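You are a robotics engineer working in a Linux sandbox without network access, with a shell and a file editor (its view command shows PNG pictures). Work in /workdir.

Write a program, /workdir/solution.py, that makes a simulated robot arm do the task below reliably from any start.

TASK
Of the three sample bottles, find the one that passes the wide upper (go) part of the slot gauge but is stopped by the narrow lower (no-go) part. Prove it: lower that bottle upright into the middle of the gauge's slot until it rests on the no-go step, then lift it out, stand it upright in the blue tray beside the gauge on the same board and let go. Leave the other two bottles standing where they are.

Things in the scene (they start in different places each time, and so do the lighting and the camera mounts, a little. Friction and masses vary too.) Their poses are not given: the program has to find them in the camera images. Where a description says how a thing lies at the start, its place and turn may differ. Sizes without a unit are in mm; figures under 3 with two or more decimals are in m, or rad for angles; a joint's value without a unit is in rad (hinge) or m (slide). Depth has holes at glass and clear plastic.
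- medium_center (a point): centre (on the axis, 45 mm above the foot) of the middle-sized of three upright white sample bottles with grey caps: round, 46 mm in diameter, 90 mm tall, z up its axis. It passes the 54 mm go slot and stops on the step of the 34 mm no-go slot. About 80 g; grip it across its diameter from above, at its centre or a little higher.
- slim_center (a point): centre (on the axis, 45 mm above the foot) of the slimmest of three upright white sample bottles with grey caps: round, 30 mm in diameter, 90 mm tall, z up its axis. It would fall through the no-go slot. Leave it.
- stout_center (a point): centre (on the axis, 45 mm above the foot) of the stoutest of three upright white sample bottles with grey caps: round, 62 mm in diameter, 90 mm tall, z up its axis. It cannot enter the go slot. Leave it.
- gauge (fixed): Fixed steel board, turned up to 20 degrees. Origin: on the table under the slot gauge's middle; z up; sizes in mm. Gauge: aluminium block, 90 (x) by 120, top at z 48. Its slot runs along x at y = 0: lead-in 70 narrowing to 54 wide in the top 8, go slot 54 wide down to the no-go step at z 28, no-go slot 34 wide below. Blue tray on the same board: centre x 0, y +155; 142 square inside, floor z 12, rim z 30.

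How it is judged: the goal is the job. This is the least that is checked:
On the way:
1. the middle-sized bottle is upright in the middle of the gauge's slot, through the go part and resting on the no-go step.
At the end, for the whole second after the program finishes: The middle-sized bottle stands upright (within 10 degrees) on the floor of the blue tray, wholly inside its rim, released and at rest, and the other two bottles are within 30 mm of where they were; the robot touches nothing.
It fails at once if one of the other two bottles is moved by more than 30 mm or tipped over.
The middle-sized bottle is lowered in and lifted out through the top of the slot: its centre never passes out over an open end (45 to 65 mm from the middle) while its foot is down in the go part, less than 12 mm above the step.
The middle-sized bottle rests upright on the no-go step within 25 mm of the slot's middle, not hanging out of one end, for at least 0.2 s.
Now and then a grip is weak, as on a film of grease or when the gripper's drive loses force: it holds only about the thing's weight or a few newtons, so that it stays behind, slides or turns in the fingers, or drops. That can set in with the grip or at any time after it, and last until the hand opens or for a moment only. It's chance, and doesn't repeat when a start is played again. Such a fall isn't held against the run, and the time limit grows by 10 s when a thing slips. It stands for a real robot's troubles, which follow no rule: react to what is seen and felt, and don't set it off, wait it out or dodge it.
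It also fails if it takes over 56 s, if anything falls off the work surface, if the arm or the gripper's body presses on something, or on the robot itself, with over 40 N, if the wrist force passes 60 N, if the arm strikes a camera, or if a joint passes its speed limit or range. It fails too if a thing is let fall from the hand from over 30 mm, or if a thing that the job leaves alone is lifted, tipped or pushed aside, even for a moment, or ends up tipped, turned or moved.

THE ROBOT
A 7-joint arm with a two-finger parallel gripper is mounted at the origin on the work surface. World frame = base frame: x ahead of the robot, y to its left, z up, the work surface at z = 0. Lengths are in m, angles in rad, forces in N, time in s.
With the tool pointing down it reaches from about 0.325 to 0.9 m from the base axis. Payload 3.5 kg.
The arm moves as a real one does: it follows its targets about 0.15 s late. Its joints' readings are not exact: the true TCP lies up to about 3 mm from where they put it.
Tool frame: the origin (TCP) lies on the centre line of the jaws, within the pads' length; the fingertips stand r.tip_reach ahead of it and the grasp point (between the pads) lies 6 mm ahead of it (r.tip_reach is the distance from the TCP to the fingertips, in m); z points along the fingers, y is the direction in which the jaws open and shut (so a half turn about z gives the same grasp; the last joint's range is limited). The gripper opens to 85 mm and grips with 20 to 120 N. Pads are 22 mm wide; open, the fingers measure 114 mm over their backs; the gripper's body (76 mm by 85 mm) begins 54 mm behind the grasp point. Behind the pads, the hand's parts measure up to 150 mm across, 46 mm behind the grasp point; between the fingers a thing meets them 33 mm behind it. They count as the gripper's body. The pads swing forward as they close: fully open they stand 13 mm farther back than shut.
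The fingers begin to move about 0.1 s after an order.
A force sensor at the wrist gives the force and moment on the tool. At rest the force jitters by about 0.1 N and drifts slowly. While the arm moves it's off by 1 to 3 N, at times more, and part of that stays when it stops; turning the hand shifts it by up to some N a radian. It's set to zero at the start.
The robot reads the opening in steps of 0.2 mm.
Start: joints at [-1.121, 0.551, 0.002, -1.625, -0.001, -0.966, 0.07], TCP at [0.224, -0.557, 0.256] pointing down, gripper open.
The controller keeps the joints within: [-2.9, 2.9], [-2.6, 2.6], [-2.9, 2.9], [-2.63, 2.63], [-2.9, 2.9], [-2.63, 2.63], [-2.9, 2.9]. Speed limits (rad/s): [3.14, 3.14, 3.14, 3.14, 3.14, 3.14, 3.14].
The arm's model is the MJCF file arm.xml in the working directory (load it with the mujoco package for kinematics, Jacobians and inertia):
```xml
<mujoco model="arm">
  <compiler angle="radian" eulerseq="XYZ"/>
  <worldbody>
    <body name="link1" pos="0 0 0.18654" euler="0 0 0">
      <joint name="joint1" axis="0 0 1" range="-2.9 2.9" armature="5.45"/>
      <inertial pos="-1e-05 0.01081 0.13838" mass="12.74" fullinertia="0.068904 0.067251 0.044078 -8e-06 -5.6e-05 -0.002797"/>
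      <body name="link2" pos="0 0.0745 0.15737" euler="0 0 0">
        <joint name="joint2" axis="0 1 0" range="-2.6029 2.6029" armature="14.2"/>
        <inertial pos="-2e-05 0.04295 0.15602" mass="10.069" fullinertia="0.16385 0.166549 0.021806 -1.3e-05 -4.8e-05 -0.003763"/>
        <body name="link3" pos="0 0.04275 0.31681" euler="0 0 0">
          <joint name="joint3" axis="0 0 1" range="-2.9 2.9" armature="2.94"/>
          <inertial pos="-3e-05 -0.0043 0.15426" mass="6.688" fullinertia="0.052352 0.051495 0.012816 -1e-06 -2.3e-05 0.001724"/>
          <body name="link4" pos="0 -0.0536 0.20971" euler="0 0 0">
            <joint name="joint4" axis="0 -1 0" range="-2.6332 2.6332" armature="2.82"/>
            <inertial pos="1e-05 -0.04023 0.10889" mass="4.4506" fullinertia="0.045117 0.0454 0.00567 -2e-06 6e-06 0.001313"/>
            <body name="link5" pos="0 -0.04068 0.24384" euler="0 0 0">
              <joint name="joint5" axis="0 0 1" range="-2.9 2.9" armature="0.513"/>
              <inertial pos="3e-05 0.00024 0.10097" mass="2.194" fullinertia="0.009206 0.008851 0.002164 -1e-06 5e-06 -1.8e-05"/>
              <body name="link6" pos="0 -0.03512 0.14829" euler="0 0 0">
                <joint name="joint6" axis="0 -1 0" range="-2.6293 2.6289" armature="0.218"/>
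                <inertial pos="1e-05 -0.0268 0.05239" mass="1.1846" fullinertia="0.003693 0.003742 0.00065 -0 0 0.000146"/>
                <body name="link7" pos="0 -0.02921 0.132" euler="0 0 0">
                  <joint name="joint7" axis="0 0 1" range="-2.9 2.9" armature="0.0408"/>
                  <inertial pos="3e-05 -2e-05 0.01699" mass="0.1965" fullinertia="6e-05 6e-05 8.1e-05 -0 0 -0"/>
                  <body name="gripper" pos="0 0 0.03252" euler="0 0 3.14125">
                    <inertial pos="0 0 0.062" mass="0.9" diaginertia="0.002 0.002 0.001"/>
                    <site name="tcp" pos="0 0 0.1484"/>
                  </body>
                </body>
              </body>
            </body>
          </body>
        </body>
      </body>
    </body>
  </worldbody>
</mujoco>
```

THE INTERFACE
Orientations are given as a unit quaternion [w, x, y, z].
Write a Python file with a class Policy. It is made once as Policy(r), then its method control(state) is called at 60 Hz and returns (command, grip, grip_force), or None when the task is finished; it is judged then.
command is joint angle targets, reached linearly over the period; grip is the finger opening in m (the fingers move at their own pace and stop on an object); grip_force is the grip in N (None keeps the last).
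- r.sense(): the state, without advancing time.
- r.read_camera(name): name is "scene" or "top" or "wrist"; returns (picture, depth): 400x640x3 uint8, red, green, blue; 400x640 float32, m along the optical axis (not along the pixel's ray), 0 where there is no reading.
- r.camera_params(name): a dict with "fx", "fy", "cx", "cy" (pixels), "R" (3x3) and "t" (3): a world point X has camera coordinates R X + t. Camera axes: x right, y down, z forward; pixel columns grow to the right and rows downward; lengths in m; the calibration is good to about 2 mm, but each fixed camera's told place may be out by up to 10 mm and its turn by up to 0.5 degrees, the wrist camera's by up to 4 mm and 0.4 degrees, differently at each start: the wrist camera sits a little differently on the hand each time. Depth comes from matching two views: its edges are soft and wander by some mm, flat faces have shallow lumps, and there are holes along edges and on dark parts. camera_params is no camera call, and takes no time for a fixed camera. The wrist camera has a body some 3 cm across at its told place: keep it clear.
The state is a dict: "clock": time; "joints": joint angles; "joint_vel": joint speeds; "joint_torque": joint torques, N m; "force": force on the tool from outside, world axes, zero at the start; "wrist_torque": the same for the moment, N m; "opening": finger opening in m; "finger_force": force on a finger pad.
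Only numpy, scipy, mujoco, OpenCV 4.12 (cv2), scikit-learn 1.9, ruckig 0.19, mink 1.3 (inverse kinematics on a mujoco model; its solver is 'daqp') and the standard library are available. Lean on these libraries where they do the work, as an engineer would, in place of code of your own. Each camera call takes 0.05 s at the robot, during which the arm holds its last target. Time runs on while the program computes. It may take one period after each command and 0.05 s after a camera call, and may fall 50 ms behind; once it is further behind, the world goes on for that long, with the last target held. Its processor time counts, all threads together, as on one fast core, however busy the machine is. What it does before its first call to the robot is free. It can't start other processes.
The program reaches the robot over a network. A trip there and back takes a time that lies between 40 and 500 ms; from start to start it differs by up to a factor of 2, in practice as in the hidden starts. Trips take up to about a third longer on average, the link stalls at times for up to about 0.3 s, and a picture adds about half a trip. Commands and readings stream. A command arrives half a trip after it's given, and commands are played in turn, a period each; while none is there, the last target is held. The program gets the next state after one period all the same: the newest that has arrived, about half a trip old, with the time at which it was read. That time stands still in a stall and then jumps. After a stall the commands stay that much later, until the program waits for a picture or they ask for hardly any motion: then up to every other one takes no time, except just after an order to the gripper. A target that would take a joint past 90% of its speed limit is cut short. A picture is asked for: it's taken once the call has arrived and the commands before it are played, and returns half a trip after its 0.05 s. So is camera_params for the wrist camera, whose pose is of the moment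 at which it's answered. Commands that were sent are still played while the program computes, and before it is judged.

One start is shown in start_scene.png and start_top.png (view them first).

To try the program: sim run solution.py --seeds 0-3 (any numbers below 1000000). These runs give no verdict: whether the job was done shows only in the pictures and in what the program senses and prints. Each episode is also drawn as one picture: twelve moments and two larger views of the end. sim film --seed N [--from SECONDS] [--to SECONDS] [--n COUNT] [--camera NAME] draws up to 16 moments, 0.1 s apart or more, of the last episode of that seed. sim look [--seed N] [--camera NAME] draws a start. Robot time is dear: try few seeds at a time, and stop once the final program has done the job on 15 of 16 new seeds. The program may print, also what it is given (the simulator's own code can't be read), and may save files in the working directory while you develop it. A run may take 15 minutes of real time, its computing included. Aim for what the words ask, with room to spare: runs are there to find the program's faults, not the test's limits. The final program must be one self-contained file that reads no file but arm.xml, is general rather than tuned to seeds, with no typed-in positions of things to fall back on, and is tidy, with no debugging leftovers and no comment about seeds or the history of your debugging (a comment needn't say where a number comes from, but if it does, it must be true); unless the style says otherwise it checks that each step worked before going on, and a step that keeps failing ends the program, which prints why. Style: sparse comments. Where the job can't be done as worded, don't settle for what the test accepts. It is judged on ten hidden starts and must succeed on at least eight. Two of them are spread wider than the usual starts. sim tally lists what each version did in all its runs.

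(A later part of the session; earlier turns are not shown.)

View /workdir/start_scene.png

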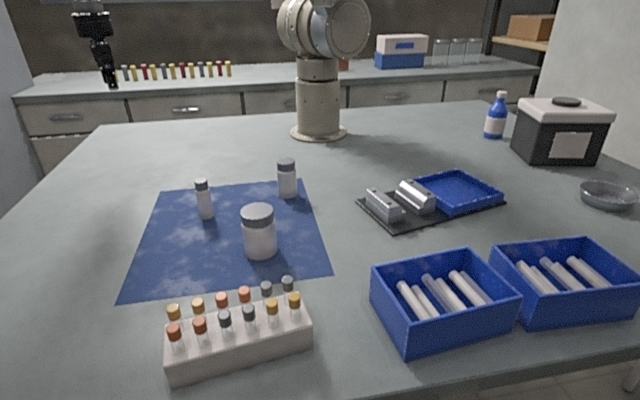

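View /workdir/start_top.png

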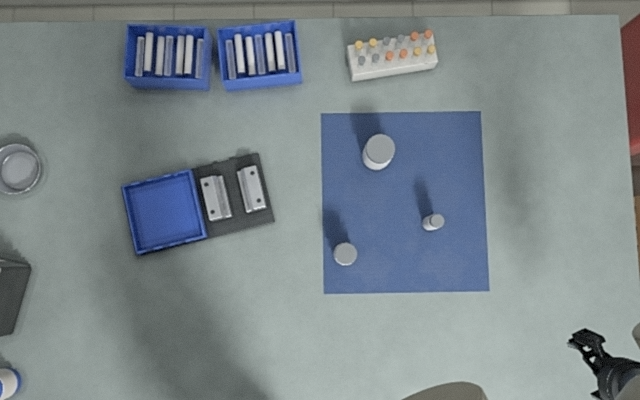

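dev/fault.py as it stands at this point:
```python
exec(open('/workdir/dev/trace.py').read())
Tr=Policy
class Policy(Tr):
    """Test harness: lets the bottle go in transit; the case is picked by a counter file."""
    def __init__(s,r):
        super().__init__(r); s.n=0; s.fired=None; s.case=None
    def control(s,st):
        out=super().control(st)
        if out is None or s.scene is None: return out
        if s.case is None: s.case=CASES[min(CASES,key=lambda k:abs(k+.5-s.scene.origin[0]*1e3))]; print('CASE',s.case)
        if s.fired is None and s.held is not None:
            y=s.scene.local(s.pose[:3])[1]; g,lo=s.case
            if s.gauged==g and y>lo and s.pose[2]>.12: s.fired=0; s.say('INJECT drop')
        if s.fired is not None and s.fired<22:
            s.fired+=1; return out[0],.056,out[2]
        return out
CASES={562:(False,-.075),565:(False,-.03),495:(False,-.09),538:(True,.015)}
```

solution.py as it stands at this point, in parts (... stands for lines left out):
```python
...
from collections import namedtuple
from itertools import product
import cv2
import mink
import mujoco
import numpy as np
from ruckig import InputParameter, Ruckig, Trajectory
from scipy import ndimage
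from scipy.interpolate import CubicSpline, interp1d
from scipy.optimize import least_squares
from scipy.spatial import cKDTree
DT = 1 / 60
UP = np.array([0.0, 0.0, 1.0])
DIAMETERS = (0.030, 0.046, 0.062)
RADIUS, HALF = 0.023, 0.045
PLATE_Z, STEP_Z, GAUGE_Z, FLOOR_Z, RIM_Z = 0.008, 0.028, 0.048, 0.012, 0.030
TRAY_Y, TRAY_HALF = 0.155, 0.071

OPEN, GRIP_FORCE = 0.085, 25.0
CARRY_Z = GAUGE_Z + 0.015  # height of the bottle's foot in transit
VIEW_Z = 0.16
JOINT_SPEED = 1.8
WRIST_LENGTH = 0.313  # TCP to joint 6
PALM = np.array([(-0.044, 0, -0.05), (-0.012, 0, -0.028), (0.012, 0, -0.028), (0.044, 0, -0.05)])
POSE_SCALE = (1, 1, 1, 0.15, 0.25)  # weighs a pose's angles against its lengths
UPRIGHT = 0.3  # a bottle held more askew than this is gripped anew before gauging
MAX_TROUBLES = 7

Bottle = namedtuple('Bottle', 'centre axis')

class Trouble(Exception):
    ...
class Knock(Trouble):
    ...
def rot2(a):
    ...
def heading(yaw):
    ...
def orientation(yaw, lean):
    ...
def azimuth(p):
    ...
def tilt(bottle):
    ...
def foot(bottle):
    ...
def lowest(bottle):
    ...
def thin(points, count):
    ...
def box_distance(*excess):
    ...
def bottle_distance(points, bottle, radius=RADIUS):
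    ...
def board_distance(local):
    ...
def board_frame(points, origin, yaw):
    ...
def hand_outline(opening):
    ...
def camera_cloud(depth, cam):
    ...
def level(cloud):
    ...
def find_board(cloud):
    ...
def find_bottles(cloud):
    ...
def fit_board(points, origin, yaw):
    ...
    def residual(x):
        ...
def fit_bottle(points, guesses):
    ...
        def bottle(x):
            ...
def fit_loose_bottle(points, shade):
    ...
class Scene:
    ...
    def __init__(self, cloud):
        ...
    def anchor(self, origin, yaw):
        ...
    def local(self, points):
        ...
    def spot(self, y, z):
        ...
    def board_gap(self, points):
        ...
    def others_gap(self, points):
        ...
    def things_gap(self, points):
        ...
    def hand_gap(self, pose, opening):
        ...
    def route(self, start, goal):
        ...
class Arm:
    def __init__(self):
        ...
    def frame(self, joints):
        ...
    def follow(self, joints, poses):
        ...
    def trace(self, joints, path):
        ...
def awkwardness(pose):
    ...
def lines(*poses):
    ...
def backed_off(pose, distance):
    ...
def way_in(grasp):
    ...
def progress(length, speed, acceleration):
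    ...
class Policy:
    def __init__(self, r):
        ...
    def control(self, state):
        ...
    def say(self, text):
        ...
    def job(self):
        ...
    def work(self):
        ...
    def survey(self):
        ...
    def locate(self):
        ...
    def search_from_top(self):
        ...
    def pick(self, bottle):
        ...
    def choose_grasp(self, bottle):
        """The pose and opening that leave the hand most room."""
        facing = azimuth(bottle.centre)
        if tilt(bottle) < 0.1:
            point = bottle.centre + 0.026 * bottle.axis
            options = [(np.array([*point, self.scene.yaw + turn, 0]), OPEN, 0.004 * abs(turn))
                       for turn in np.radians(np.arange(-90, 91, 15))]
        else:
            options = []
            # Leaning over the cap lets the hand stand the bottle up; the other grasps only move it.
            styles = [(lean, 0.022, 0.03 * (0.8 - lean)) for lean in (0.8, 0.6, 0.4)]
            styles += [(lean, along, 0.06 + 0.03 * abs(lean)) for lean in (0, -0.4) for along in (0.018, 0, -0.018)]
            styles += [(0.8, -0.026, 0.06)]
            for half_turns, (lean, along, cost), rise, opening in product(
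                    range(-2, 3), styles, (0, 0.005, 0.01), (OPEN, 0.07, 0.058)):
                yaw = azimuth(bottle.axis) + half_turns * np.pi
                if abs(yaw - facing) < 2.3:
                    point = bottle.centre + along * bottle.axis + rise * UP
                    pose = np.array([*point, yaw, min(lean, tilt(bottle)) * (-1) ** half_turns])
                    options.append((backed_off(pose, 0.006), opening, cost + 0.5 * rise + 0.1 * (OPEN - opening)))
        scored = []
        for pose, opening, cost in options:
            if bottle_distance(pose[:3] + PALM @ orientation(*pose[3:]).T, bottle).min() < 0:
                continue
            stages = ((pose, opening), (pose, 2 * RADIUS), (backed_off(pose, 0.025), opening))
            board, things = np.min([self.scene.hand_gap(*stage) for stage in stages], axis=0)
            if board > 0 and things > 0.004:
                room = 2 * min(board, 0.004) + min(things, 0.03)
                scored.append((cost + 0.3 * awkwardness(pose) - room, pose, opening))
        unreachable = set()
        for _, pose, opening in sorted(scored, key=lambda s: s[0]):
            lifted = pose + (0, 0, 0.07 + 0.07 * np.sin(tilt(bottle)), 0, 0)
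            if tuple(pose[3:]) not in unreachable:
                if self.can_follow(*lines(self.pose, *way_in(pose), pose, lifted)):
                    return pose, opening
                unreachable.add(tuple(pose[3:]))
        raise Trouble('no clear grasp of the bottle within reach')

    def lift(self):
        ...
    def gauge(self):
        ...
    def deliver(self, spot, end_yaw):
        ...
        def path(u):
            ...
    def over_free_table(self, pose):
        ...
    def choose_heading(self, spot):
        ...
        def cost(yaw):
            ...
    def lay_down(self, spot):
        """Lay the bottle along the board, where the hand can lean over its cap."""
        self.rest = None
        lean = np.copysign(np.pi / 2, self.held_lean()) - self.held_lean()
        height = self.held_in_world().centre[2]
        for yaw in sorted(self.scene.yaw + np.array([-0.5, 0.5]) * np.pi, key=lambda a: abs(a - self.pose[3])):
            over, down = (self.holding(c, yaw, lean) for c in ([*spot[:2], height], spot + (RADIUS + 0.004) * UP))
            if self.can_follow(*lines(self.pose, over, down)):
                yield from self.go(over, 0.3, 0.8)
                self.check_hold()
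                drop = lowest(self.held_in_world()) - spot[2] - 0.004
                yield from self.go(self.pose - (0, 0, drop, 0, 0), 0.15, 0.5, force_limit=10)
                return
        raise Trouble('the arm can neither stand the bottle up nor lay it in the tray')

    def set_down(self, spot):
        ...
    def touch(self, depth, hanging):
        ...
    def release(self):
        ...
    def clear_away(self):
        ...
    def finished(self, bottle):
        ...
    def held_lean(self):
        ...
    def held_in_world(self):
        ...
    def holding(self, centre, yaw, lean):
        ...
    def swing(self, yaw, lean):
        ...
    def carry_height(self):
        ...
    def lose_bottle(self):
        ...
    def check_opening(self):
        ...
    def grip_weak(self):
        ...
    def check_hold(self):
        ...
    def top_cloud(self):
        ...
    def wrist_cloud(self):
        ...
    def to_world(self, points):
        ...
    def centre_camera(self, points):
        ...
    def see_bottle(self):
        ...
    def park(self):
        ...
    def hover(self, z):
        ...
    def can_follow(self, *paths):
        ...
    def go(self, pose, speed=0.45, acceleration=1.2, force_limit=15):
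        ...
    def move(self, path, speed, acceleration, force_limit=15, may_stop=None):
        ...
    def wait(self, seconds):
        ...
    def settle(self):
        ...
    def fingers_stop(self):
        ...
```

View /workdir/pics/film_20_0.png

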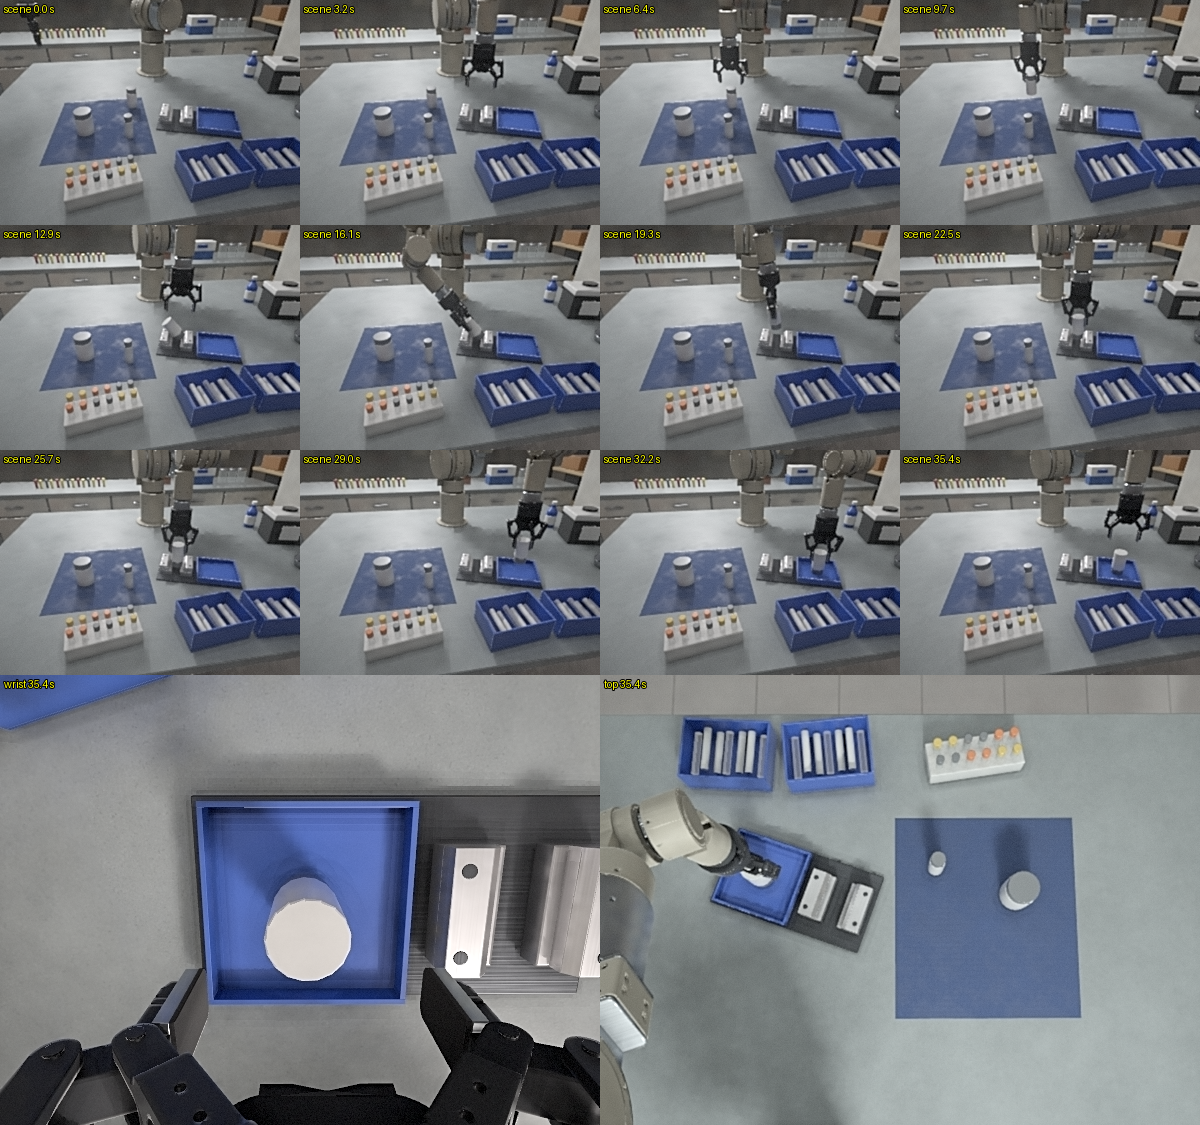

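```bash
cd /workdir; python3 - <<'E'
s=open('solution.py').read()
def sub(a,b):
    global s
    assert s.count(a)==1,(s.count(a),a)
    s=s.replace(a,b)
sub("else 1.4)","else 1.3)")
sub("(0.018, 0, -0.018)","(0.022, 0, -0.022)")
sub("(-0.012, 0, -0.028), (0.012, 0, -0.028), ","(-0.012, 0, -0.028), (0, 0, -0.028), (0.012, 0, -0.028),\n                 ")
sub("if abs(yaw - facing) < 2.3:","if abs(yaw - facing) < 2.3 and tilt(bottle) - lean < 2.45:")
i=s.index("        for yaw in sorted(self.scene.yaw + np.array");j=s.index("                yield from self.go(over, 0.3")
s=s[:i]+'''        headings = self.scene.yaw + np.array([-0.5, 0.5]) * np.pi
        for yaw in sorted(headings, key=lambda a: abs(a - self.pose[3])):
            over = self.holding([*spot[:2], height], yaw, lean)
            down = self.holding(spot + (RADIUS + 0.004) * UP, yaw, lean)
            if min(self.scene.hand_gap(down, 0.058)) > 0 and self.can_follow(*lines(self.pose, over, down)):
'''+s[j:]
open('solution.py','w').write(s)
E
OMP_NUM_THREADS=1 python3 dev/mock.py | tail -1| cut -c1-200
sim run dev/fault.py --seeds 0-1 | grep -v "hold c.*slip=False"
```

```text
Counter({('table', True): 94, ('tray', True): 48, ('slot', False): 46, ('table', False): 2, ('slot', True): 2}) [30.7   35.628 42.883] [1.344 1.443 0.727 2.545 1.931 2.217 2.853]
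seed 0: stopped at 56.00 s: out of time (56.0 s, 1.01 s of it while the program computed)
  peaks (forces smoothed over 0.04 s; joint_speed as a share of its limit): {'wrist_N': 18.53, 'joint_speed': 0.59}
  printed:
    CASE (False, -0.075)
      5.2 s    see (array([ 0.4143, -0.1629,  0.0467]), array([-0.  , -0.01,  1.  ]), 'local', array([-0.0826, -0.206 , -0.    ]))
      5.2 s    grasp (array([ 0.4143, -0.163 ,  0.0727, -0.3481,  0.    ]), 0.085) gap [0.059  0.1379]
     10.1 s  INJECT drop
     10.9 s  trouble: the bottle has left the fingers
     12.7 s    see (array([ 0.5336, -0.0039,  0.0627]), array([ 0.23,  0.65, -0.72]), 'local', array([-0.0245, -0.0473,  0.0934]))
     13.1 s    see (array([ 0.5338, -0.004 ,  0.0629]), array([ 0.23,  0.65, -0.72]), 'local', array([-0.0243, -0.0473,  0.0936]))
     13.1 s    grasp (array([0.5403, 0.0145, 0.0512, 1.2312, 0.8   ]), 0.085) gap [0.0108 0.1637]
     17.6 s    hold c=[-24.7  -0.1   6.7] lean=1.579 slip=True z=0.051 op=0.0453 ff=26.6 F=[-0.4  1.1  2.3]
     24.1 s    see (array([0.6149, 0.1491, 0.0362]), array([ 0.34,  0.94, -0.01]), 'local', array([-0.0003,  0.1104,  0.0348]))
     24.6 s    see (array([0.6151, 0.1493, 0.0364]), array([ 0.34,  0.94, -0.01]), 'local', array([-0.0002,  0.1106,  0.035 ]))
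     24.6 s    grasp (array([0.624 , 0.174 , 0.0404, 1.2266, 0.8   ]), 0.085) gap [0.0104 0.0861]
     37.7 s    touch True after 4.3 mm
     40.3 s    see (array([0.616 , 0.1482, 0.0574]), array([0.01, 0.  , 1.  ]), 'local', array([0.0004, 0.1547, 0.0107]))
     44.6 s    see (array([0.6156, 0.1512, 0.0585]), array([-0., -0.,  1.]), 'local', array([-0.0007,  0.1578,  0.0117]))
     44.6 s    grasp (array([ 0.6156,  0.1511,  0.0845, -0.3481,  0.    ]), 0.085) gap [0.0425 0.2565]
     53.1 s    touch True after 3.5 mm
     53.7 s  the bottle rests on the no-go step, off its middle by [-0.1 -0.1 -0.4] mm
seed 1: ran (35.01 s, 0.44 s of it while the program computed)
  peaks (forces smoothed over 0.04 s; joint_speed as a share of its limit): {'wrist_N': 7.15, 'joint_speed': 0.3}
  printed:
    CASE (False, -0.03)
      5.8 s    see (array([ 0.5184, -0.2775,  0.0454]), array([-0., -0.,  1.]), 'local', array([-0.1545, -0.3347,  0.0001]))
      5.8 s    grasp (array([ 0.5183, -0.2776,  0.0714,  0.3047,  0.    ]), 0.085) gap [0.0591 0.0567]
     11.5 s  INJECT drop
     12.3 s    hold c=[-19.1   7.4  46.5] lean=0.014 slip=True z=0.134 op=0.0438 ff=23.7 F=[-0.   0.4  2.3]
     13.2 s    hold c=[-17.8   7.2  47. ] lean=-0.024 slip=True z=0.135 op=0.0438 ff=23.9 F=[ 0.4  0.6 -0.6]
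     13.9 s    hold c=[-17.7   7.   47. ] lean=-0.028 slip=True z=0.134 op=0.0438 ff=23.9 F=[ 0.5  0.7 -0.8]
     16.1 s    touch True after 3.2 mm
     16.7 s    hold c=[-17.9   7.2  46.8] lean=-0.020 slip=True z=0.123 op=0.0438 ff=24.3 F=[0.8 1.  5.1]
     18.1 s  trouble: the bottle is not on the step: off by [-1. -0.  5.] mm
     18.5 s    see (array([0.5655, 0.0873, 0.0734]), array([ 0.  , -0.01,  1.  ]), 'local', array([-0.0003, -0.0006,  0.0281]))
     18.5 s    grasp (array([0.5655, 0.0872, 0.0994, 0.3047, 0.    ]), 0.085) gap [0.0391 0.169 ]
     21.0 s    hold c=[ 0.2 -0.  26.1] lean=-0.003 slip=True z=0.099 op=0.0455 ff=25.9 F=[0.4 0.4 1.9]
     25.3 s    touch True after 2.9 mm
     26.0 s  the bottle rests on the no-go step, off its middle by [-0.3 -0.   0.1] mm
     31.6 s    touch True after 3.0 mm
     33.6 s    see (array([0.5192, 0.2365, 0.0574]), array([ 0., -0.,  1.]), 'local', array([0.0003, 0.1553, 0.0122]))
     33.6 s  done: the bottle was stopped by the no-go step and stands in the tray
    /workdir/dev/t_5654.pkl
seed 0 drawn, picture: /workdir/pics/film_22_0.png
seed 1 drawn, picture: /workdir/pics/film_22_1.png
2 run
```

```bash
cd /workdir; sed -i 's/^JOINT_SPEED = 1.8/JOINT_SPEED = 2.2/' solution.py; OMP_NUM_THREADS=1 python3 dev/mock.py | grep -v " slot " | grep -E "v=2\.[5-9]|Counter"| cut -c1-200; sed -n '1,45p;335,800p' solution.py; awk 'length>115{print FILENAME": "FNR}' solution.py
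```

```text
6 table [0.716 0.061 0.023] -0.79 t=33.8 v=2.5 [0.005 0.004] [1.121 1.19  0.433 2.542 1.422 1.491 0.741] done: the bottle was stopped by the no-go step and stands in the tray True
78 table [ 0.693 -0.013  0.023] -0.51 t=33.0 v=2.5 [0.005 0.019] [1.121 1.205 0.534 2.397 1.099 1.569 0.827] done: the bottle was stopped by the no-go step and stands in the tray True
87 tray [0.618 0.121 0.035] -0.12 t=31.6 v=2.5 [0.   0.03] [1.121 1.235 0.509 2.306 0.845 1.766 0.906] done: the bottle was stopped by the no-go step and stands in the tray True
100 table [0.712 0.038 0.023] -2.87 t=19.0 v=2.5 [0.004 0.044] [1.121 1.209 0.436 2.245 0.601 1.633 0.869] done: the bottle was stopped by the no-go step and stands in the tray True
109 tray [0.551 0.226 0.035] -2.19 t=32.1 v=2.5 [0.004 0.079] [1.121 1.239 0.413 2.471 0.852 1.953 0.741] done: the bottle was stopped by the no-go step and stands in the tray True
111 tray [0.593 0.151 0.035] -2.18 t=32.4 v=2.7 [-0.001  0.05 ] [1.121 1.214 0.385 2.381 1.2   1.865 0.671] done: the bottle was stopped by the no-go step and stands in the tray True
113 tray [0.625 0.163 0.035] 0.36 t=30.8 v=2.5 [0.001 0.045] [1.121 1.137 0.288 2.534 0.427 1.566 0.674] done: the bottle was stopped by the no-go step and stands in the tray True
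137 tray [0.613 0.189 0.035] 0.79 t=32.3 v=2.5 [0.004 0.052] [1.121 1.252 0.375 2.467 0.448 1.713 0.677] done: the bottle was stopped by the no-go step and stands in the tray True
151 table [ 0.689 -0.068  0.023] -3.10 t=32.8 v=2.5 [0.004 0.059] [1.121 1.14  0.349 2.284 0.531 1.652 0.756] done: the bottle was stopped by the no-go step and stands in the tray True
157 tray [0.552 0.211 0.035] 0.03 t=30.1 v=2.5 [0.004 0.052] [1.121 1.328 0.48  2.318 0.719 1.966 0.936] done: the bottle was stopped by the no-go step and stands in the tray True
182 tray [0.494 0.247 0.035] -2.10 t=31.8 v=2.6 [0.002 0.046] [1.121 1.176 0.345 2.545 0.907 1.874 0.407] done: the bottle was stopped by the no-go step and stands in the tray True
Counter({('table', True): 94, ('tray', True): 48, ('slot', False): 46, ('table', False): 2, ('slot', True): 2}) [29.975 34.228 41.5  ] [1.344 1.443 0.727 2.545 1.931 2.217 2.853]
"""Gauge the middle-sized bottle in the go/no-go slot and stand it in the tray.

The top camera gives the layout; the wrist camera measures the gauge, the bottle
and how the bottle sits in the hand. A hand pose is (x, y, z, yaw, lean).
"""
from collections import namedtuple
from itertools import product

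import cv2
import mink
import mujoco
import numpy as np
from ruckig import InputParameter, Ruckig, Trajectory
from scipy import ndimage
from scipy.interpolate import CubicSpline, interp1d
from scipy.optimize import least_squares
from scipy.spatial import cKDTree

DT = 1 / 60
UP = np.array([0.0, 0.0, 1.0])

DIAMETERS = (0.030, 0.046, 0.062)
RADIUS, HALF = 0.023, 0.045
PLATE_Z, STEP_Z, GAUGE_Z, FLOOR_Z, RIM_Z = 0.008, 0.028, 0.048, 0.012, 0.030
TRAY_Y, TRAY_HALF = 0.155, 0.071

OPEN, GRIP_FORCE = 0.085, 25.0
CARRY_Z = GAUGE_Z + 0.015  # height of the bottle's foot in transit
VIEW_Z = 0.16
JOINT_SPEED = 2.2
WRIST_LENGTH = 0.313  # TCP to joint 6
PALM = np.array([(-0.044, 0, -0.05), (-0.012, 0, -0.028), (0, 0, -0.028), (0.012, 0, -0.028),
                 (0.044, 0, -0.05)])
POSE_SCALE = (1, 1, 1, 0.15, 0.25)  # weighs a pose's angles against its lengths
UPRIGHT = 0.3  # a bottle held more askew than this is gripped anew before gauging
MAX_TROUBLES = 7

Bottle = namedtuple('Bottle', 'centre axis')


class Trouble(Exception):
    """A step did not work; the job may try again."""


class Knock(Trouble):
        self.tcp = mink.FrameTask('tcp', 'site', 1.0, 0.3)
        self.posture = mink.PostureTask(self.model, [0, 0, 0.004, 0, 0.002, 0, 0])
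        self.posture.set_target(np.zeros(7))
        self.limits = [mink.ConfigurationLimit(self.model, min_distance_from_limits=0.06)]

    def frame(self, joints):
        self.config.update(joints)
        site = self.config.data.site('tcp')
        return site.xpos.copy(), site.xmat.reshape(3, 3).copy()

    def follow(self, joints, poses):
        """Joint angles for each of a row of nearby poses."""
        self.config.update(joints)
        row = []
        for pose in poses:
            rotation = mink.SO3.from_matrix(orientation(*pose[3:]))
            self.tcp.set_target(mink.SE3.from_rotation_and_translation(rotation, pose[:3]))
            for _ in range(8):
                step = mink.solve_ik(self.config, [self.tcp, self.posture], 1.0, 'daqp', 1e-5,
                                     limits=self.limits)
                self.config.integrate_inplace(step, 1.0)
                if np.abs(step).max() < 0.003:
                    break
            if np.linalg.norm(self.tcp.compute_error(self.config)) > 0.003:
                raise Trouble('a pose is out of reach')
            row.append(self.config.q)
        return np.array(row)

    def trace(self, joints, path):
        """Joint angles and poses at even steps along path(0..1), and its length."""
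        rough = np.array([path(u) for u in np.linspace(0, 1, 9)])
        length = 8 * np.linalg.norm(np.diff(rough * POSE_SCALE, axis=0), axis=1).max()
        poses = np.array([path(u) for u in np.linspace(0, 1, 4 + int(length / 0.03))])
        row = np.vstack([joints, self.follow(joints, poses[1:])])
        if np.abs(np.diff(row, axis=0)).max() > 0.6:
            raise Trouble('a path runs through a singularity')
        return row, poses, length


def awkwardness(pose):
    """How far a pose puts the wrist outside its comfortable range, in m."""
    wrist = pose[:3] + WRIST_LENGTH * np.sin(pose[4]) * heading(pose[3])
    reach = np.hypot(wrist[0], wrist[1])
    twist = abs(pose[3] - azimuth(wrist))
    return max(0.36 - reach, reach - 0.82, 0) + 0.1 * max(twist - 2.0, 0)


def lines(*poses):
    return [interp1d([0, 1], [a, b], axis=0) for a, b in zip(poses, poses[1:])]


def backed_off(pose, distance):
    return pose - np.append(distance * orientation(*pose[3:])[:, 2], (0, 0))


def way_in(grasp):
    approach = backed_off(grasp, 0.045)
    above = approach.copy()
    above[2] = max(approach[2], VIEW_Z - 0.03)
    return above, approach


def progress(length, speed, acceleration):
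    """Jerk-limited fractions of the way, one per period."""
    spec, trajectory = InputParameter(1), Trajectory(1)
    spec.current_position, spec.target_position = [0.0], [length]
    spec.max_velocity, spec.max_acceleration, spec.max_jerk = [speed], [acceleration], [6 * acceleration]
    Ruckig(1).calculate(spec, trajectory)
    times = np.minimum(np.arange(DT, trajectory.duration + DT, DT), trajectory.duration)
    return np.array([trajectory.at_time(t)[0][0] for t in times]) / length


class Policy:
    def __init__(self, r):
        self.r = r
        self.arm = Arm()
        self.state = r.sense()
        self.joints = np.array(self.state['joints'])
        position, axes = self.arm.frame(self.joints)
        self.pose = np.array([*position, azimuth(axes[:, 0]), 0.0])
        self.home = self.pose.copy()
        self.grip = OPEN
        self.scene = None
        self.lens = r.camera_params('wrist')
        self.mount_axes = self.lens['R'] @ axes
        self.mount = (-self.lens['t'] @ self.lens['R'] - position) @ axes
        self.held = None  # the bottle in the tool frame
        self.rest = None  # where the held bottle last rested, while the hand is still over it
        self.slipped = False
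        self.last_seen = None
        self.gauged = False
        self.steps = self.job()

    def control(self, state):
        self.state = state
        try:
            next(self.steps)
        except StopIteration:
            return None
        return self.joints, self.grip, GRIP_FORCE

    def say(self, text):
        print(f"{self.state['clock']:5.1f} s  {text}")

    # The job

    def job(self):
        for _ in range(MAX_TROUBLES):
            try:
                yield from self.work()
                self.say('done: the bottle was stopped by the no-go step and stands in the tray')
                return
            except Trouble as trouble:
                self.say(f'trouble: {trouble}')
                reason = trouble
        self.say(f'giving up after {MAX_TROUBLES} troubles, the last: {reason}')

    def work(self):
        """Carry on from wherever things stand."""
        if self.scene is None:
            yield from self.survey()
        for _ in range(5):
            if self.held is None:
                bottle = yield from self.locate()
                if self.finished(bottle):
                    return
                yield from self.pick(bottle)
            yield from self.lift()
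            tray = self.scene.spot(TRAY_Y, FLOOR_Z)
            askew = abs(self.held_lean()) > UPRIGHT
            if not askew and not self.gauged:
                yield from self.gauge()
                continue
            # A bottle held askew also goes to the tray, to be gripped anew there.
            yaw = self.choose_heading(tray) if askew else self.scene.yaw
            yield from self.lay_down(tray) if yaw is None else self.deliver(tray, yaw)
            yield from self.release()
        raise Trouble('the bottle does not stay standing in the tray')

    def survey(self):
        if np.any(self.pose != self.home):
            yield from self.park()
        scene = Scene(self.top_cloud())
        yield from self.go([*scene.origin[:2], VIEW_Z, scene.yaw, 0])
        yield from self.settle()
        points, _ = self.wrist_cloud()
        self.centre_camera(points)
        scene.anchor(*fit_board(self.to_world(points[points[:, 2] > 0.04]), scene.origin, scene.yaw))
        self.scene, self.last_seen = scene, scene.medium

    def locate(self):
        """Find the bottle at rest, starting where it was last seen."""
        yield from self.clear_away()
        bottle = None
        if np.linalg.norm(self.last_seen[:2] - self.pose[:2]) < 0.08:
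            yield from self.settle()
            bottle = self.see_bottle()
        for z, from_top in ((VIEW_Z, False), (VIEW_Z + 0.14, False), (VIEW_Z, True)):
            if bottle is None:
                if from_top:
                    yield from self.search_from_top()
                yield from self.hover(z)
                bottle = self.see_bottle()
        for _ in range(8):
            if bottle is None:
                break
            self.last_seen = bottle.centre
            standing = tilt(bottle) < 0.05
            offset = np.linalg.norm(bottle.centre[:2] - self.pose[:2])
            good_view = offset < 0.05 and self.pose[2] < VIEW_Z + 0.05 and abs(self.pose[4]) < 0.1
            if self.finished(bottle) or standing and good_view:
                return bottle
            yield from self.wait(0.25) if good_view else self.hover(VIEW_Z)
            before, bottle = bottle, self.see_bottle()
            if bottle is not None and np.linalg.norm(bottle.centre - before.centre) < 0.002:
                return bottle
        raise Trouble('the bottle cannot be found at rest')

    def search_from_top(self):
        yield from self.park()
        points = self.top_cloud().reshape(-1, 3) + self.scene.shift
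        points = points[(points[:, 2] > 0.02) & (points[:, 2] < 0.15)]
        points = points[(self.scene.board_gap(points) > 0.012) & (self.scene.things_gap(points) > 0.015)]
        if len(points) < 60:
            raise Trouble('the bottle is nowhere to be seen')
        company = cKDTree(points).query_ball_point(points, 0.03, return_length=True)
        self.last_seen = points[company.argmax()]

    def pick(self, bottle):
        grasp, self.grip = self.choose_grasp(bottle)
        above, approach = way_in(grasp)
        yield from self.go(above)
        if above[2] - approach[2] > 0.02:
            yield from self.go(approach, 0.15, 0.6)
        yield from self.go(grasp, 0.08, 0.5, force_limit=8)
        yield from self.settle()
        self.grip = 0.0
        yield from self.fingers_stop()
        if abs(self.state['opening'] - 2 * RADIUS) > 0.005:
            raise Trouble(f"the fingers closed to {self.state['opening'] * 1000:.0f} mm")
        axes = orientation(*grasp[3:])
        centre, axis = (bottle.centre - grasp[:3]) @ axes, bottle.axis @ axes
        self.held = Bottle(centre * (1, 0, 1), axis)
        self.check_hold()
        self.rest, self.slipped = self.held_in_world(), False

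    def choose_grasp(self, bottle):
        """The pose and opening that leave the hand most room."""
        facing = azimuth(bottle.centre)
        if tilt(bottle) < 0.1:
            point = bottle.centre + 0.026 * bottle.axis
            options = [(np.array([*point, self.scene.yaw + turn, 0]), OPEN, 0.004 * abs(turn))
                       for turn in np.radians(np.arange(-90, 91, 15))]
        else:
            options = []
            # Leaning over the cap lets the hand stand the bottle up; the other grasps only move it.
            styles = [(lean, 0.022, 0.03 * (0.8 - lean)) for lean in (0.8, 0.6, 0.4)]
            styles += [(lean, along, 0.06 + 0.03 * abs(lean)) for lean in (0, -0.4) for along in (0.022, 0, -0.022)]
            styles += [(0.8, -0.026, 0.06)]
            for half_turns, (lean, along, cost), rise, opening in product(
                    range(-2, 3), styles, (0, 0.005, 0.01), (OPEN, 0.07, 0.058)):
                yaw = azimuth(bottle.axis) + half_turns * np.pi
                if abs(yaw - facing) < 2.3 and tilt(bottle) - lean < 2.45:
                    point = bottle.centre + along * bottle.axis + rise * UP
                    pose = np.array([*point, yaw, min(lean, tilt(bottle)) * (-1) ** half_turns])
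                    options.append((backed_off(pose, 0.006), opening, cost + 0.5 * rise + 0.1 * (OPEN - opening)))
        scored = []
        for pose, opening, cost in options:
            if bottle_distance(pose[:3] + PALM @ orientation(*pose[3:]).T, bottle).min() < 0:
                continue
            stages = ((pose, opening), (pose, 2 * RADIUS), (backed_off(pose, 0.025), opening))
            board, things = np.min([self.scene.hand_gap(*stage) for stage in stages], axis=0)
            if board > 0 and things > 0.004:
                room = 2 * min(board, 0.004) + min(things, 0.03)
                scored.append((cost + 0.3 * awkwardness(pose) - room, pose, opening))
        unreachable = set()
        for _, pose, opening in sorted(scored, key=lambda s: s[0]):
            lifted = pose + (0, 0, 0.07 + 0.07 * np.sin(tilt(bottle)), 0, 0)
            if tuple(pose[3:]) not in unreachable:
                if self.can_follow(*lines(self.pose, *way_in(pose), pose, lifted)):
                    return pose, opening
                unreachable.add(tuple(pose[3:]))
        raise Trouble('no clear grasp of the bottle within reach')

    def lift(self):
        """Raise the bottle straight up; if the grip fails on the way, put it back."""
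        for _ in range(4):
            rise = self.carry_height() + HALF - self.held_in_world().centre[2]
            if rise < 0.004:
                return
            path, = lines(self.pose, self.pose + (0, 0, rise, 0, 0))
            speed, acceleration = (0.1, 0.4) if rise < 0.08 else (0.2, 0.6)
            yield from self.move(path, speed, acceleration, may_stop=lambda pose: not self.slipped)
            yield from self.wait(0.1)
            self.check_hold()
            if self.slipped and self.rest is not None:
                bottle = self.held_in_world()
                if max(tilt(self.rest), tilt(bottle)) < UPRIGHT:
                    yield from self.set_down(foot(self.rest))
                elif lowest(bottle) > lowest(self.rest) + 0.008:
                    continue
                yield from self.release()
                raise Trouble('the grip failed on the way up')

    def gauge(self):
        felt = yield from self.deliver(self.scene.spot(0, STEP_Z), self.scene.yaw)
        yield from self.wait(0.5)
        self.check_hold()
        bottle = self.held_in_world()
        error = self.scene.local(foot(bottle)) - STEP_Z * UP
        if np.any(np.abs(error) > (0.015, 0.006, 0.002)) or tilt(bottle) > 0.07:
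            yield from self.release()
            raise Trouble(f'the bottle is not on the step: off by {np.round(error * 1000)} mm')
        self.gauged = felt or self.slipped
        if not self.gauged:
            raise Trouble('the step did not stop the bottle')
        self.say(f'the bottle rests on the no-go step, off its middle by {np.round(error * 1000, 1)} mm')
        if self.slipped:
            yield from self.release()

    def deliver(self, spot, end_yaw):
        """Carry the bottle upright to a spot and set it down; True if the contact was felt."""
        self.rest = None
        lean = -self.held_lean()
        yaw = end_yaw if abs(lean) > UPRIGHT else self.pose[3]
        if np.abs(self.pose[3:] - (yaw, lean)).max() > 0.02:
            yield from self.move(self.swing(yaw, lean), 0.35, 0.8)

        start, goal = foot(self.held_in_world()), np.append(spot[:2], self.carry_height())
        control, gap = self.scene.route(start, goal)
        if gap < 0.012:
            start[2] = goal[2] = 2 * HALF + 0.03
            control = (start + goal) / 2
            yield from self.go(self.holding(start + HALF * UP, yaw, lean), 0.1, 0.4)

        def path(u):
            point = (1 - u) ** 2 * start + 2 * u * (1 - u) * control + u ** 2 * goal
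            return self.holding(point + HALF * UP, yaw + u * (end_yaw - yaw), lean)

        arrived = yield from self.move(path, 0.25, 0.6, may_stop=self.over_free_table)
        yield from self.wait(0.15)
        self.check_hold()
        if arrived:
            return (yield from self.set_down(spot))
        yield from self.set_down(np.append(self.held_in_world().centre[:2], self.scene.origin[2]))
        yield from self.release()
        raise Trouble('the grip failed on the way')

    def over_free_table(self, pose):
        below = np.append(pose[:2], HALF)
        off_board = np.any(np.abs(self.scene.local(below)[:2] - (0, 0.0825)) > (0.115, 0.1875))
        lowered = np.append(below + 0.026 * UP, pose[3:])
        return (off_board and abs(pose[4]) < UPRIGHT and self.scene.things_gap(below) > RADIUS + 0.02
                and min(self.scene.hand_gap(lowered, OPEN)) > 0.008)

    def choose_heading(self, spot):
        """Which way the hand should lean to stand the bottle on a spot, or None if it can't."""
        start, end, lean = self.held_in_world().centre, spot + HALF * UP, -self.held_lean()

        def cost(yaw):
            poses = [self.holding(centre, yaw, lean) for centre in (start, end)]
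            room = min(0.025, *self.scene.hand_gap(poses[0], 2 * RADIUS), *self.scene.hand_gap(poses[1], OPEN))
            return 0.005 * abs(yaw - self.pose[3]) + 0.3 * sum(map(awkwardness, poses)) - room

        for yaw in sorted(np.radians(np.arange(-135, 136, 15)) + azimuth(end), key=cost):
            upright, over, down = (self.holding(c, yaw, lean) for c in (start, [*end[:2], start[2]], end))
            onward = lines(upright, over, down, *way_in(down)[::-1], [*end[:2], VIEW_Z, self.scene.yaw, 0])
            if min(self.scene.hand_gap(down, OPEN)) > 0.004 and self.can_follow(self.swing(yaw, lean), *onward):
                return yaw
        return None

    def lay_down(self, spot):
        """Lay the bottle along the board, where the hand can lean over its cap."""
        self.rest = None
        lean = np.copysign(np.pi / 2, self.held_lean()) - self.held_lean()
        height = self.held_in_world().centre[2]
        headings = self.scene.yaw + np.array([-0.5, 0.5]) * np.pi
        for yaw in sorted(headings, key=lambda a: abs(a - self.pose[3])):
            over = self.holding([*spot[:2], height], yaw, lean)
            down = self.holding(spot + (RADIUS + 0.004) * UP, yaw, lean)
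            if min(self.scene.hand_gap(down, 0.058)) > 0 and self.can_follow(*lines(self.pose, over, down)):
                yield from self.go(over, 0.3, 0.8)
                self.check_hold()
                drop = lowest(self.held_in_world()) - spot[2] - 0.004
                yield from self.go(self.pose - (0, 0, drop, 0, 0), 0.15, 0.5, force_limit=10)
                return
        raise Trouble('the arm can neither stand the bottle up nor lay it in the tray')

    def set_down(self, spot):
        """Lower in stages, looking for slip in between, then feel for the surface."""
        self.rest = Bottle(spot + HALF * UP, UP)
        hanging = self.state['force'][2]
        for height, speed in ((np.inf, 0.1), (0.012, 0.12), (0.003, 0.03)):
            present = lowest(self.held_in_world()) - spot[2]
            if self.slipped and present < 0.001:
                return False
            pose = self.holding(spot, self.pose[3], -self.held_lean())
            base = Bottle(spot, orientation(*pose[3:]) @ self.held.axis)
            pose[:3] += spot - foot(base) + (min(height, present) + foot(base)[2] - lowest(base)) * UP
            if height < present or np.abs((pose - self.pose) * POSE_SCALE).max() > 0.0015:
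                try:
                    yield from self.go(pose, speed, 0.35, force_limit=8)
                except Knock:
                    if lowest(self.held_in_world()) > spot[2] + 0.025:
                        raise
                    self.slipped = True
                    return False
                if height > 0.003:
                    self.check_hold()
        yield from self.settle()
        return (yield from self.touch(0.008, hanging))

    def touch(self, depth, hanging):
        """Creep down until the load comes on, then keep only a light press."""
        readings = []
        for _ in range(4):
            readings.append(self.state['force'][2])
            yield
        threshold = min(np.mean(readings) + 2.5, hanging + 6)
        start = self.pose.copy()
        ends = self.arm.follow(self.joints, [start, start - (0, 0, depth, 0, 0)])
        travel = 0.0
        for _ in range(int(5 / DT)):
            self.check_opening()
            reached = start[2] - self.arm.frame(self.state['joints'])[0][2]
            felt = self.state['force'][2] > threshold
            # The target never leads the reading by much, which bounds the force if the link stalls.
            travel = reached + 0.0001 if felt else min(travel + 0.0035 * DT, max(reached + 0.001, travel))
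            self.joints = ends[0] + travel / depth * (ends[1] - ends[0])
            self.pose = start - (0, 0, travel, 0, 0)
            yield
            if felt or travel >= depth:
                return felt
        raise Trouble('the arm does not follow')

    def release(self):
        self.last_seen = self.held_in_world().centre
        yield from self.wait(0.2)
        self.held = None
        yield from self.clear_away()

    def clear_away(self):
        """Open the hand and back it out to viewing height."""
        if self.grip == 0.0:
            self.grip = OPEN if self.scene.hand_gap(self.pose, OPEN)[0] > 0.003 else 0.058
            yield from self.fingers_stop()
        if self.pose[2] < VIEW_Z - 0.01:
            if abs(self.pose[4]) > 0.1:
                yield from self.go(backed_off(self.pose, 0.055), 0.15, 0.6)
            yield from self.go([*self.pose[:2], VIEW_Z, *self.pose[3:]], 0.2, 0.6)
        self.grip = OPEN

    def finished(self, bottle):
        x, y, z = self.scene.local(foot(bottle)) - (0, TRAY_Y, FLOOR_Z)
        inside = max(abs(x), abs(y)) < TRAY_HALF - RADIUS + 0.002 and abs(z) < 0.006
        return self.gauged and inside and tilt(bottle) < 0.06

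    # The bottle in the hand

    def held_lean(self):
        return np.arctan2(self.held.axis[0], -self.held.axis[2])

    def held_in_world(self):
        axes = orientation(*self.pose[3:])
        return Bottle(self.pose[:3] + axes @ self.held.centre, axes @ self.held.axis)

    def holding(self, centre, yaw, lean):
        """The hand pose that puts the held bottle's centre at a point."""
        return np.array([*(centre - orientation(yaw, lean) @ self.held.centre), yaw, lean])

    def swing(self, yaw, lean):
        """The path that turns the hand about the held bottle's centre."""
        centre, (angles,) = self.held_in_world().centre, lines(self.pose[3:], (yaw, lean))
        return lambda u: self.holding(centre, *angles(u))

    def carry_height(self):
        return self.scene.origin[2] + CARRY_Z + 0.045 * abs(np.sin(self.held_lean()))

    def lose_bottle(self):
        self.last_seen = self.arm.frame(self.state['joints'])[0]
        self.held = None
        raise Trouble('the bottle has left the fingers')

    def check_opening(self):
        if self.held is not None and self.state['opening'] < 2 * RADIUS - 0.012:
            self.lose_bottle()

    def grip_weak(self):
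        return self.held is not None and self.state['finger_force'] < GRIP_FORCE / 2

    def check_hold(self):
        """Measure how the bottle sits between the pads and note whether it has slipped."""
        points, _ = self.wrist_cloud()
        self.check_opening()
        points = points[(np.abs(points[:, 1]) < 0.018) & (points[:, 2] > -0.034)
                        & (np.linalg.norm(points, axis=1) < 0.11)]
        world = self.to_world(points)
        points = points[(self.scene.board_gap(world) > 0.005) & (self.scene.others_gap(world) > 0.005)]
        if np.sum(np.linalg.norm(points, axis=1) < 0.04) < 100:
            self.lose_bottle()
        lean = self.held_lean()
        axes = [np.array([np.sin(a), 0, -np.cos(a)]) for a in lean + np.array([0, 0.5, -0.5, 1, -1])]
        guesses = [self.held] + [Bottle(0.01 * UP - 0.04 * axis, axis) for axis in axes]
        seen, share = fit_bottle(points, guesses)
        if share < 0.6:
            raise Trouble('the bottle in the hand cannot be made out')
solution.py: 552
solution.py: 801
```

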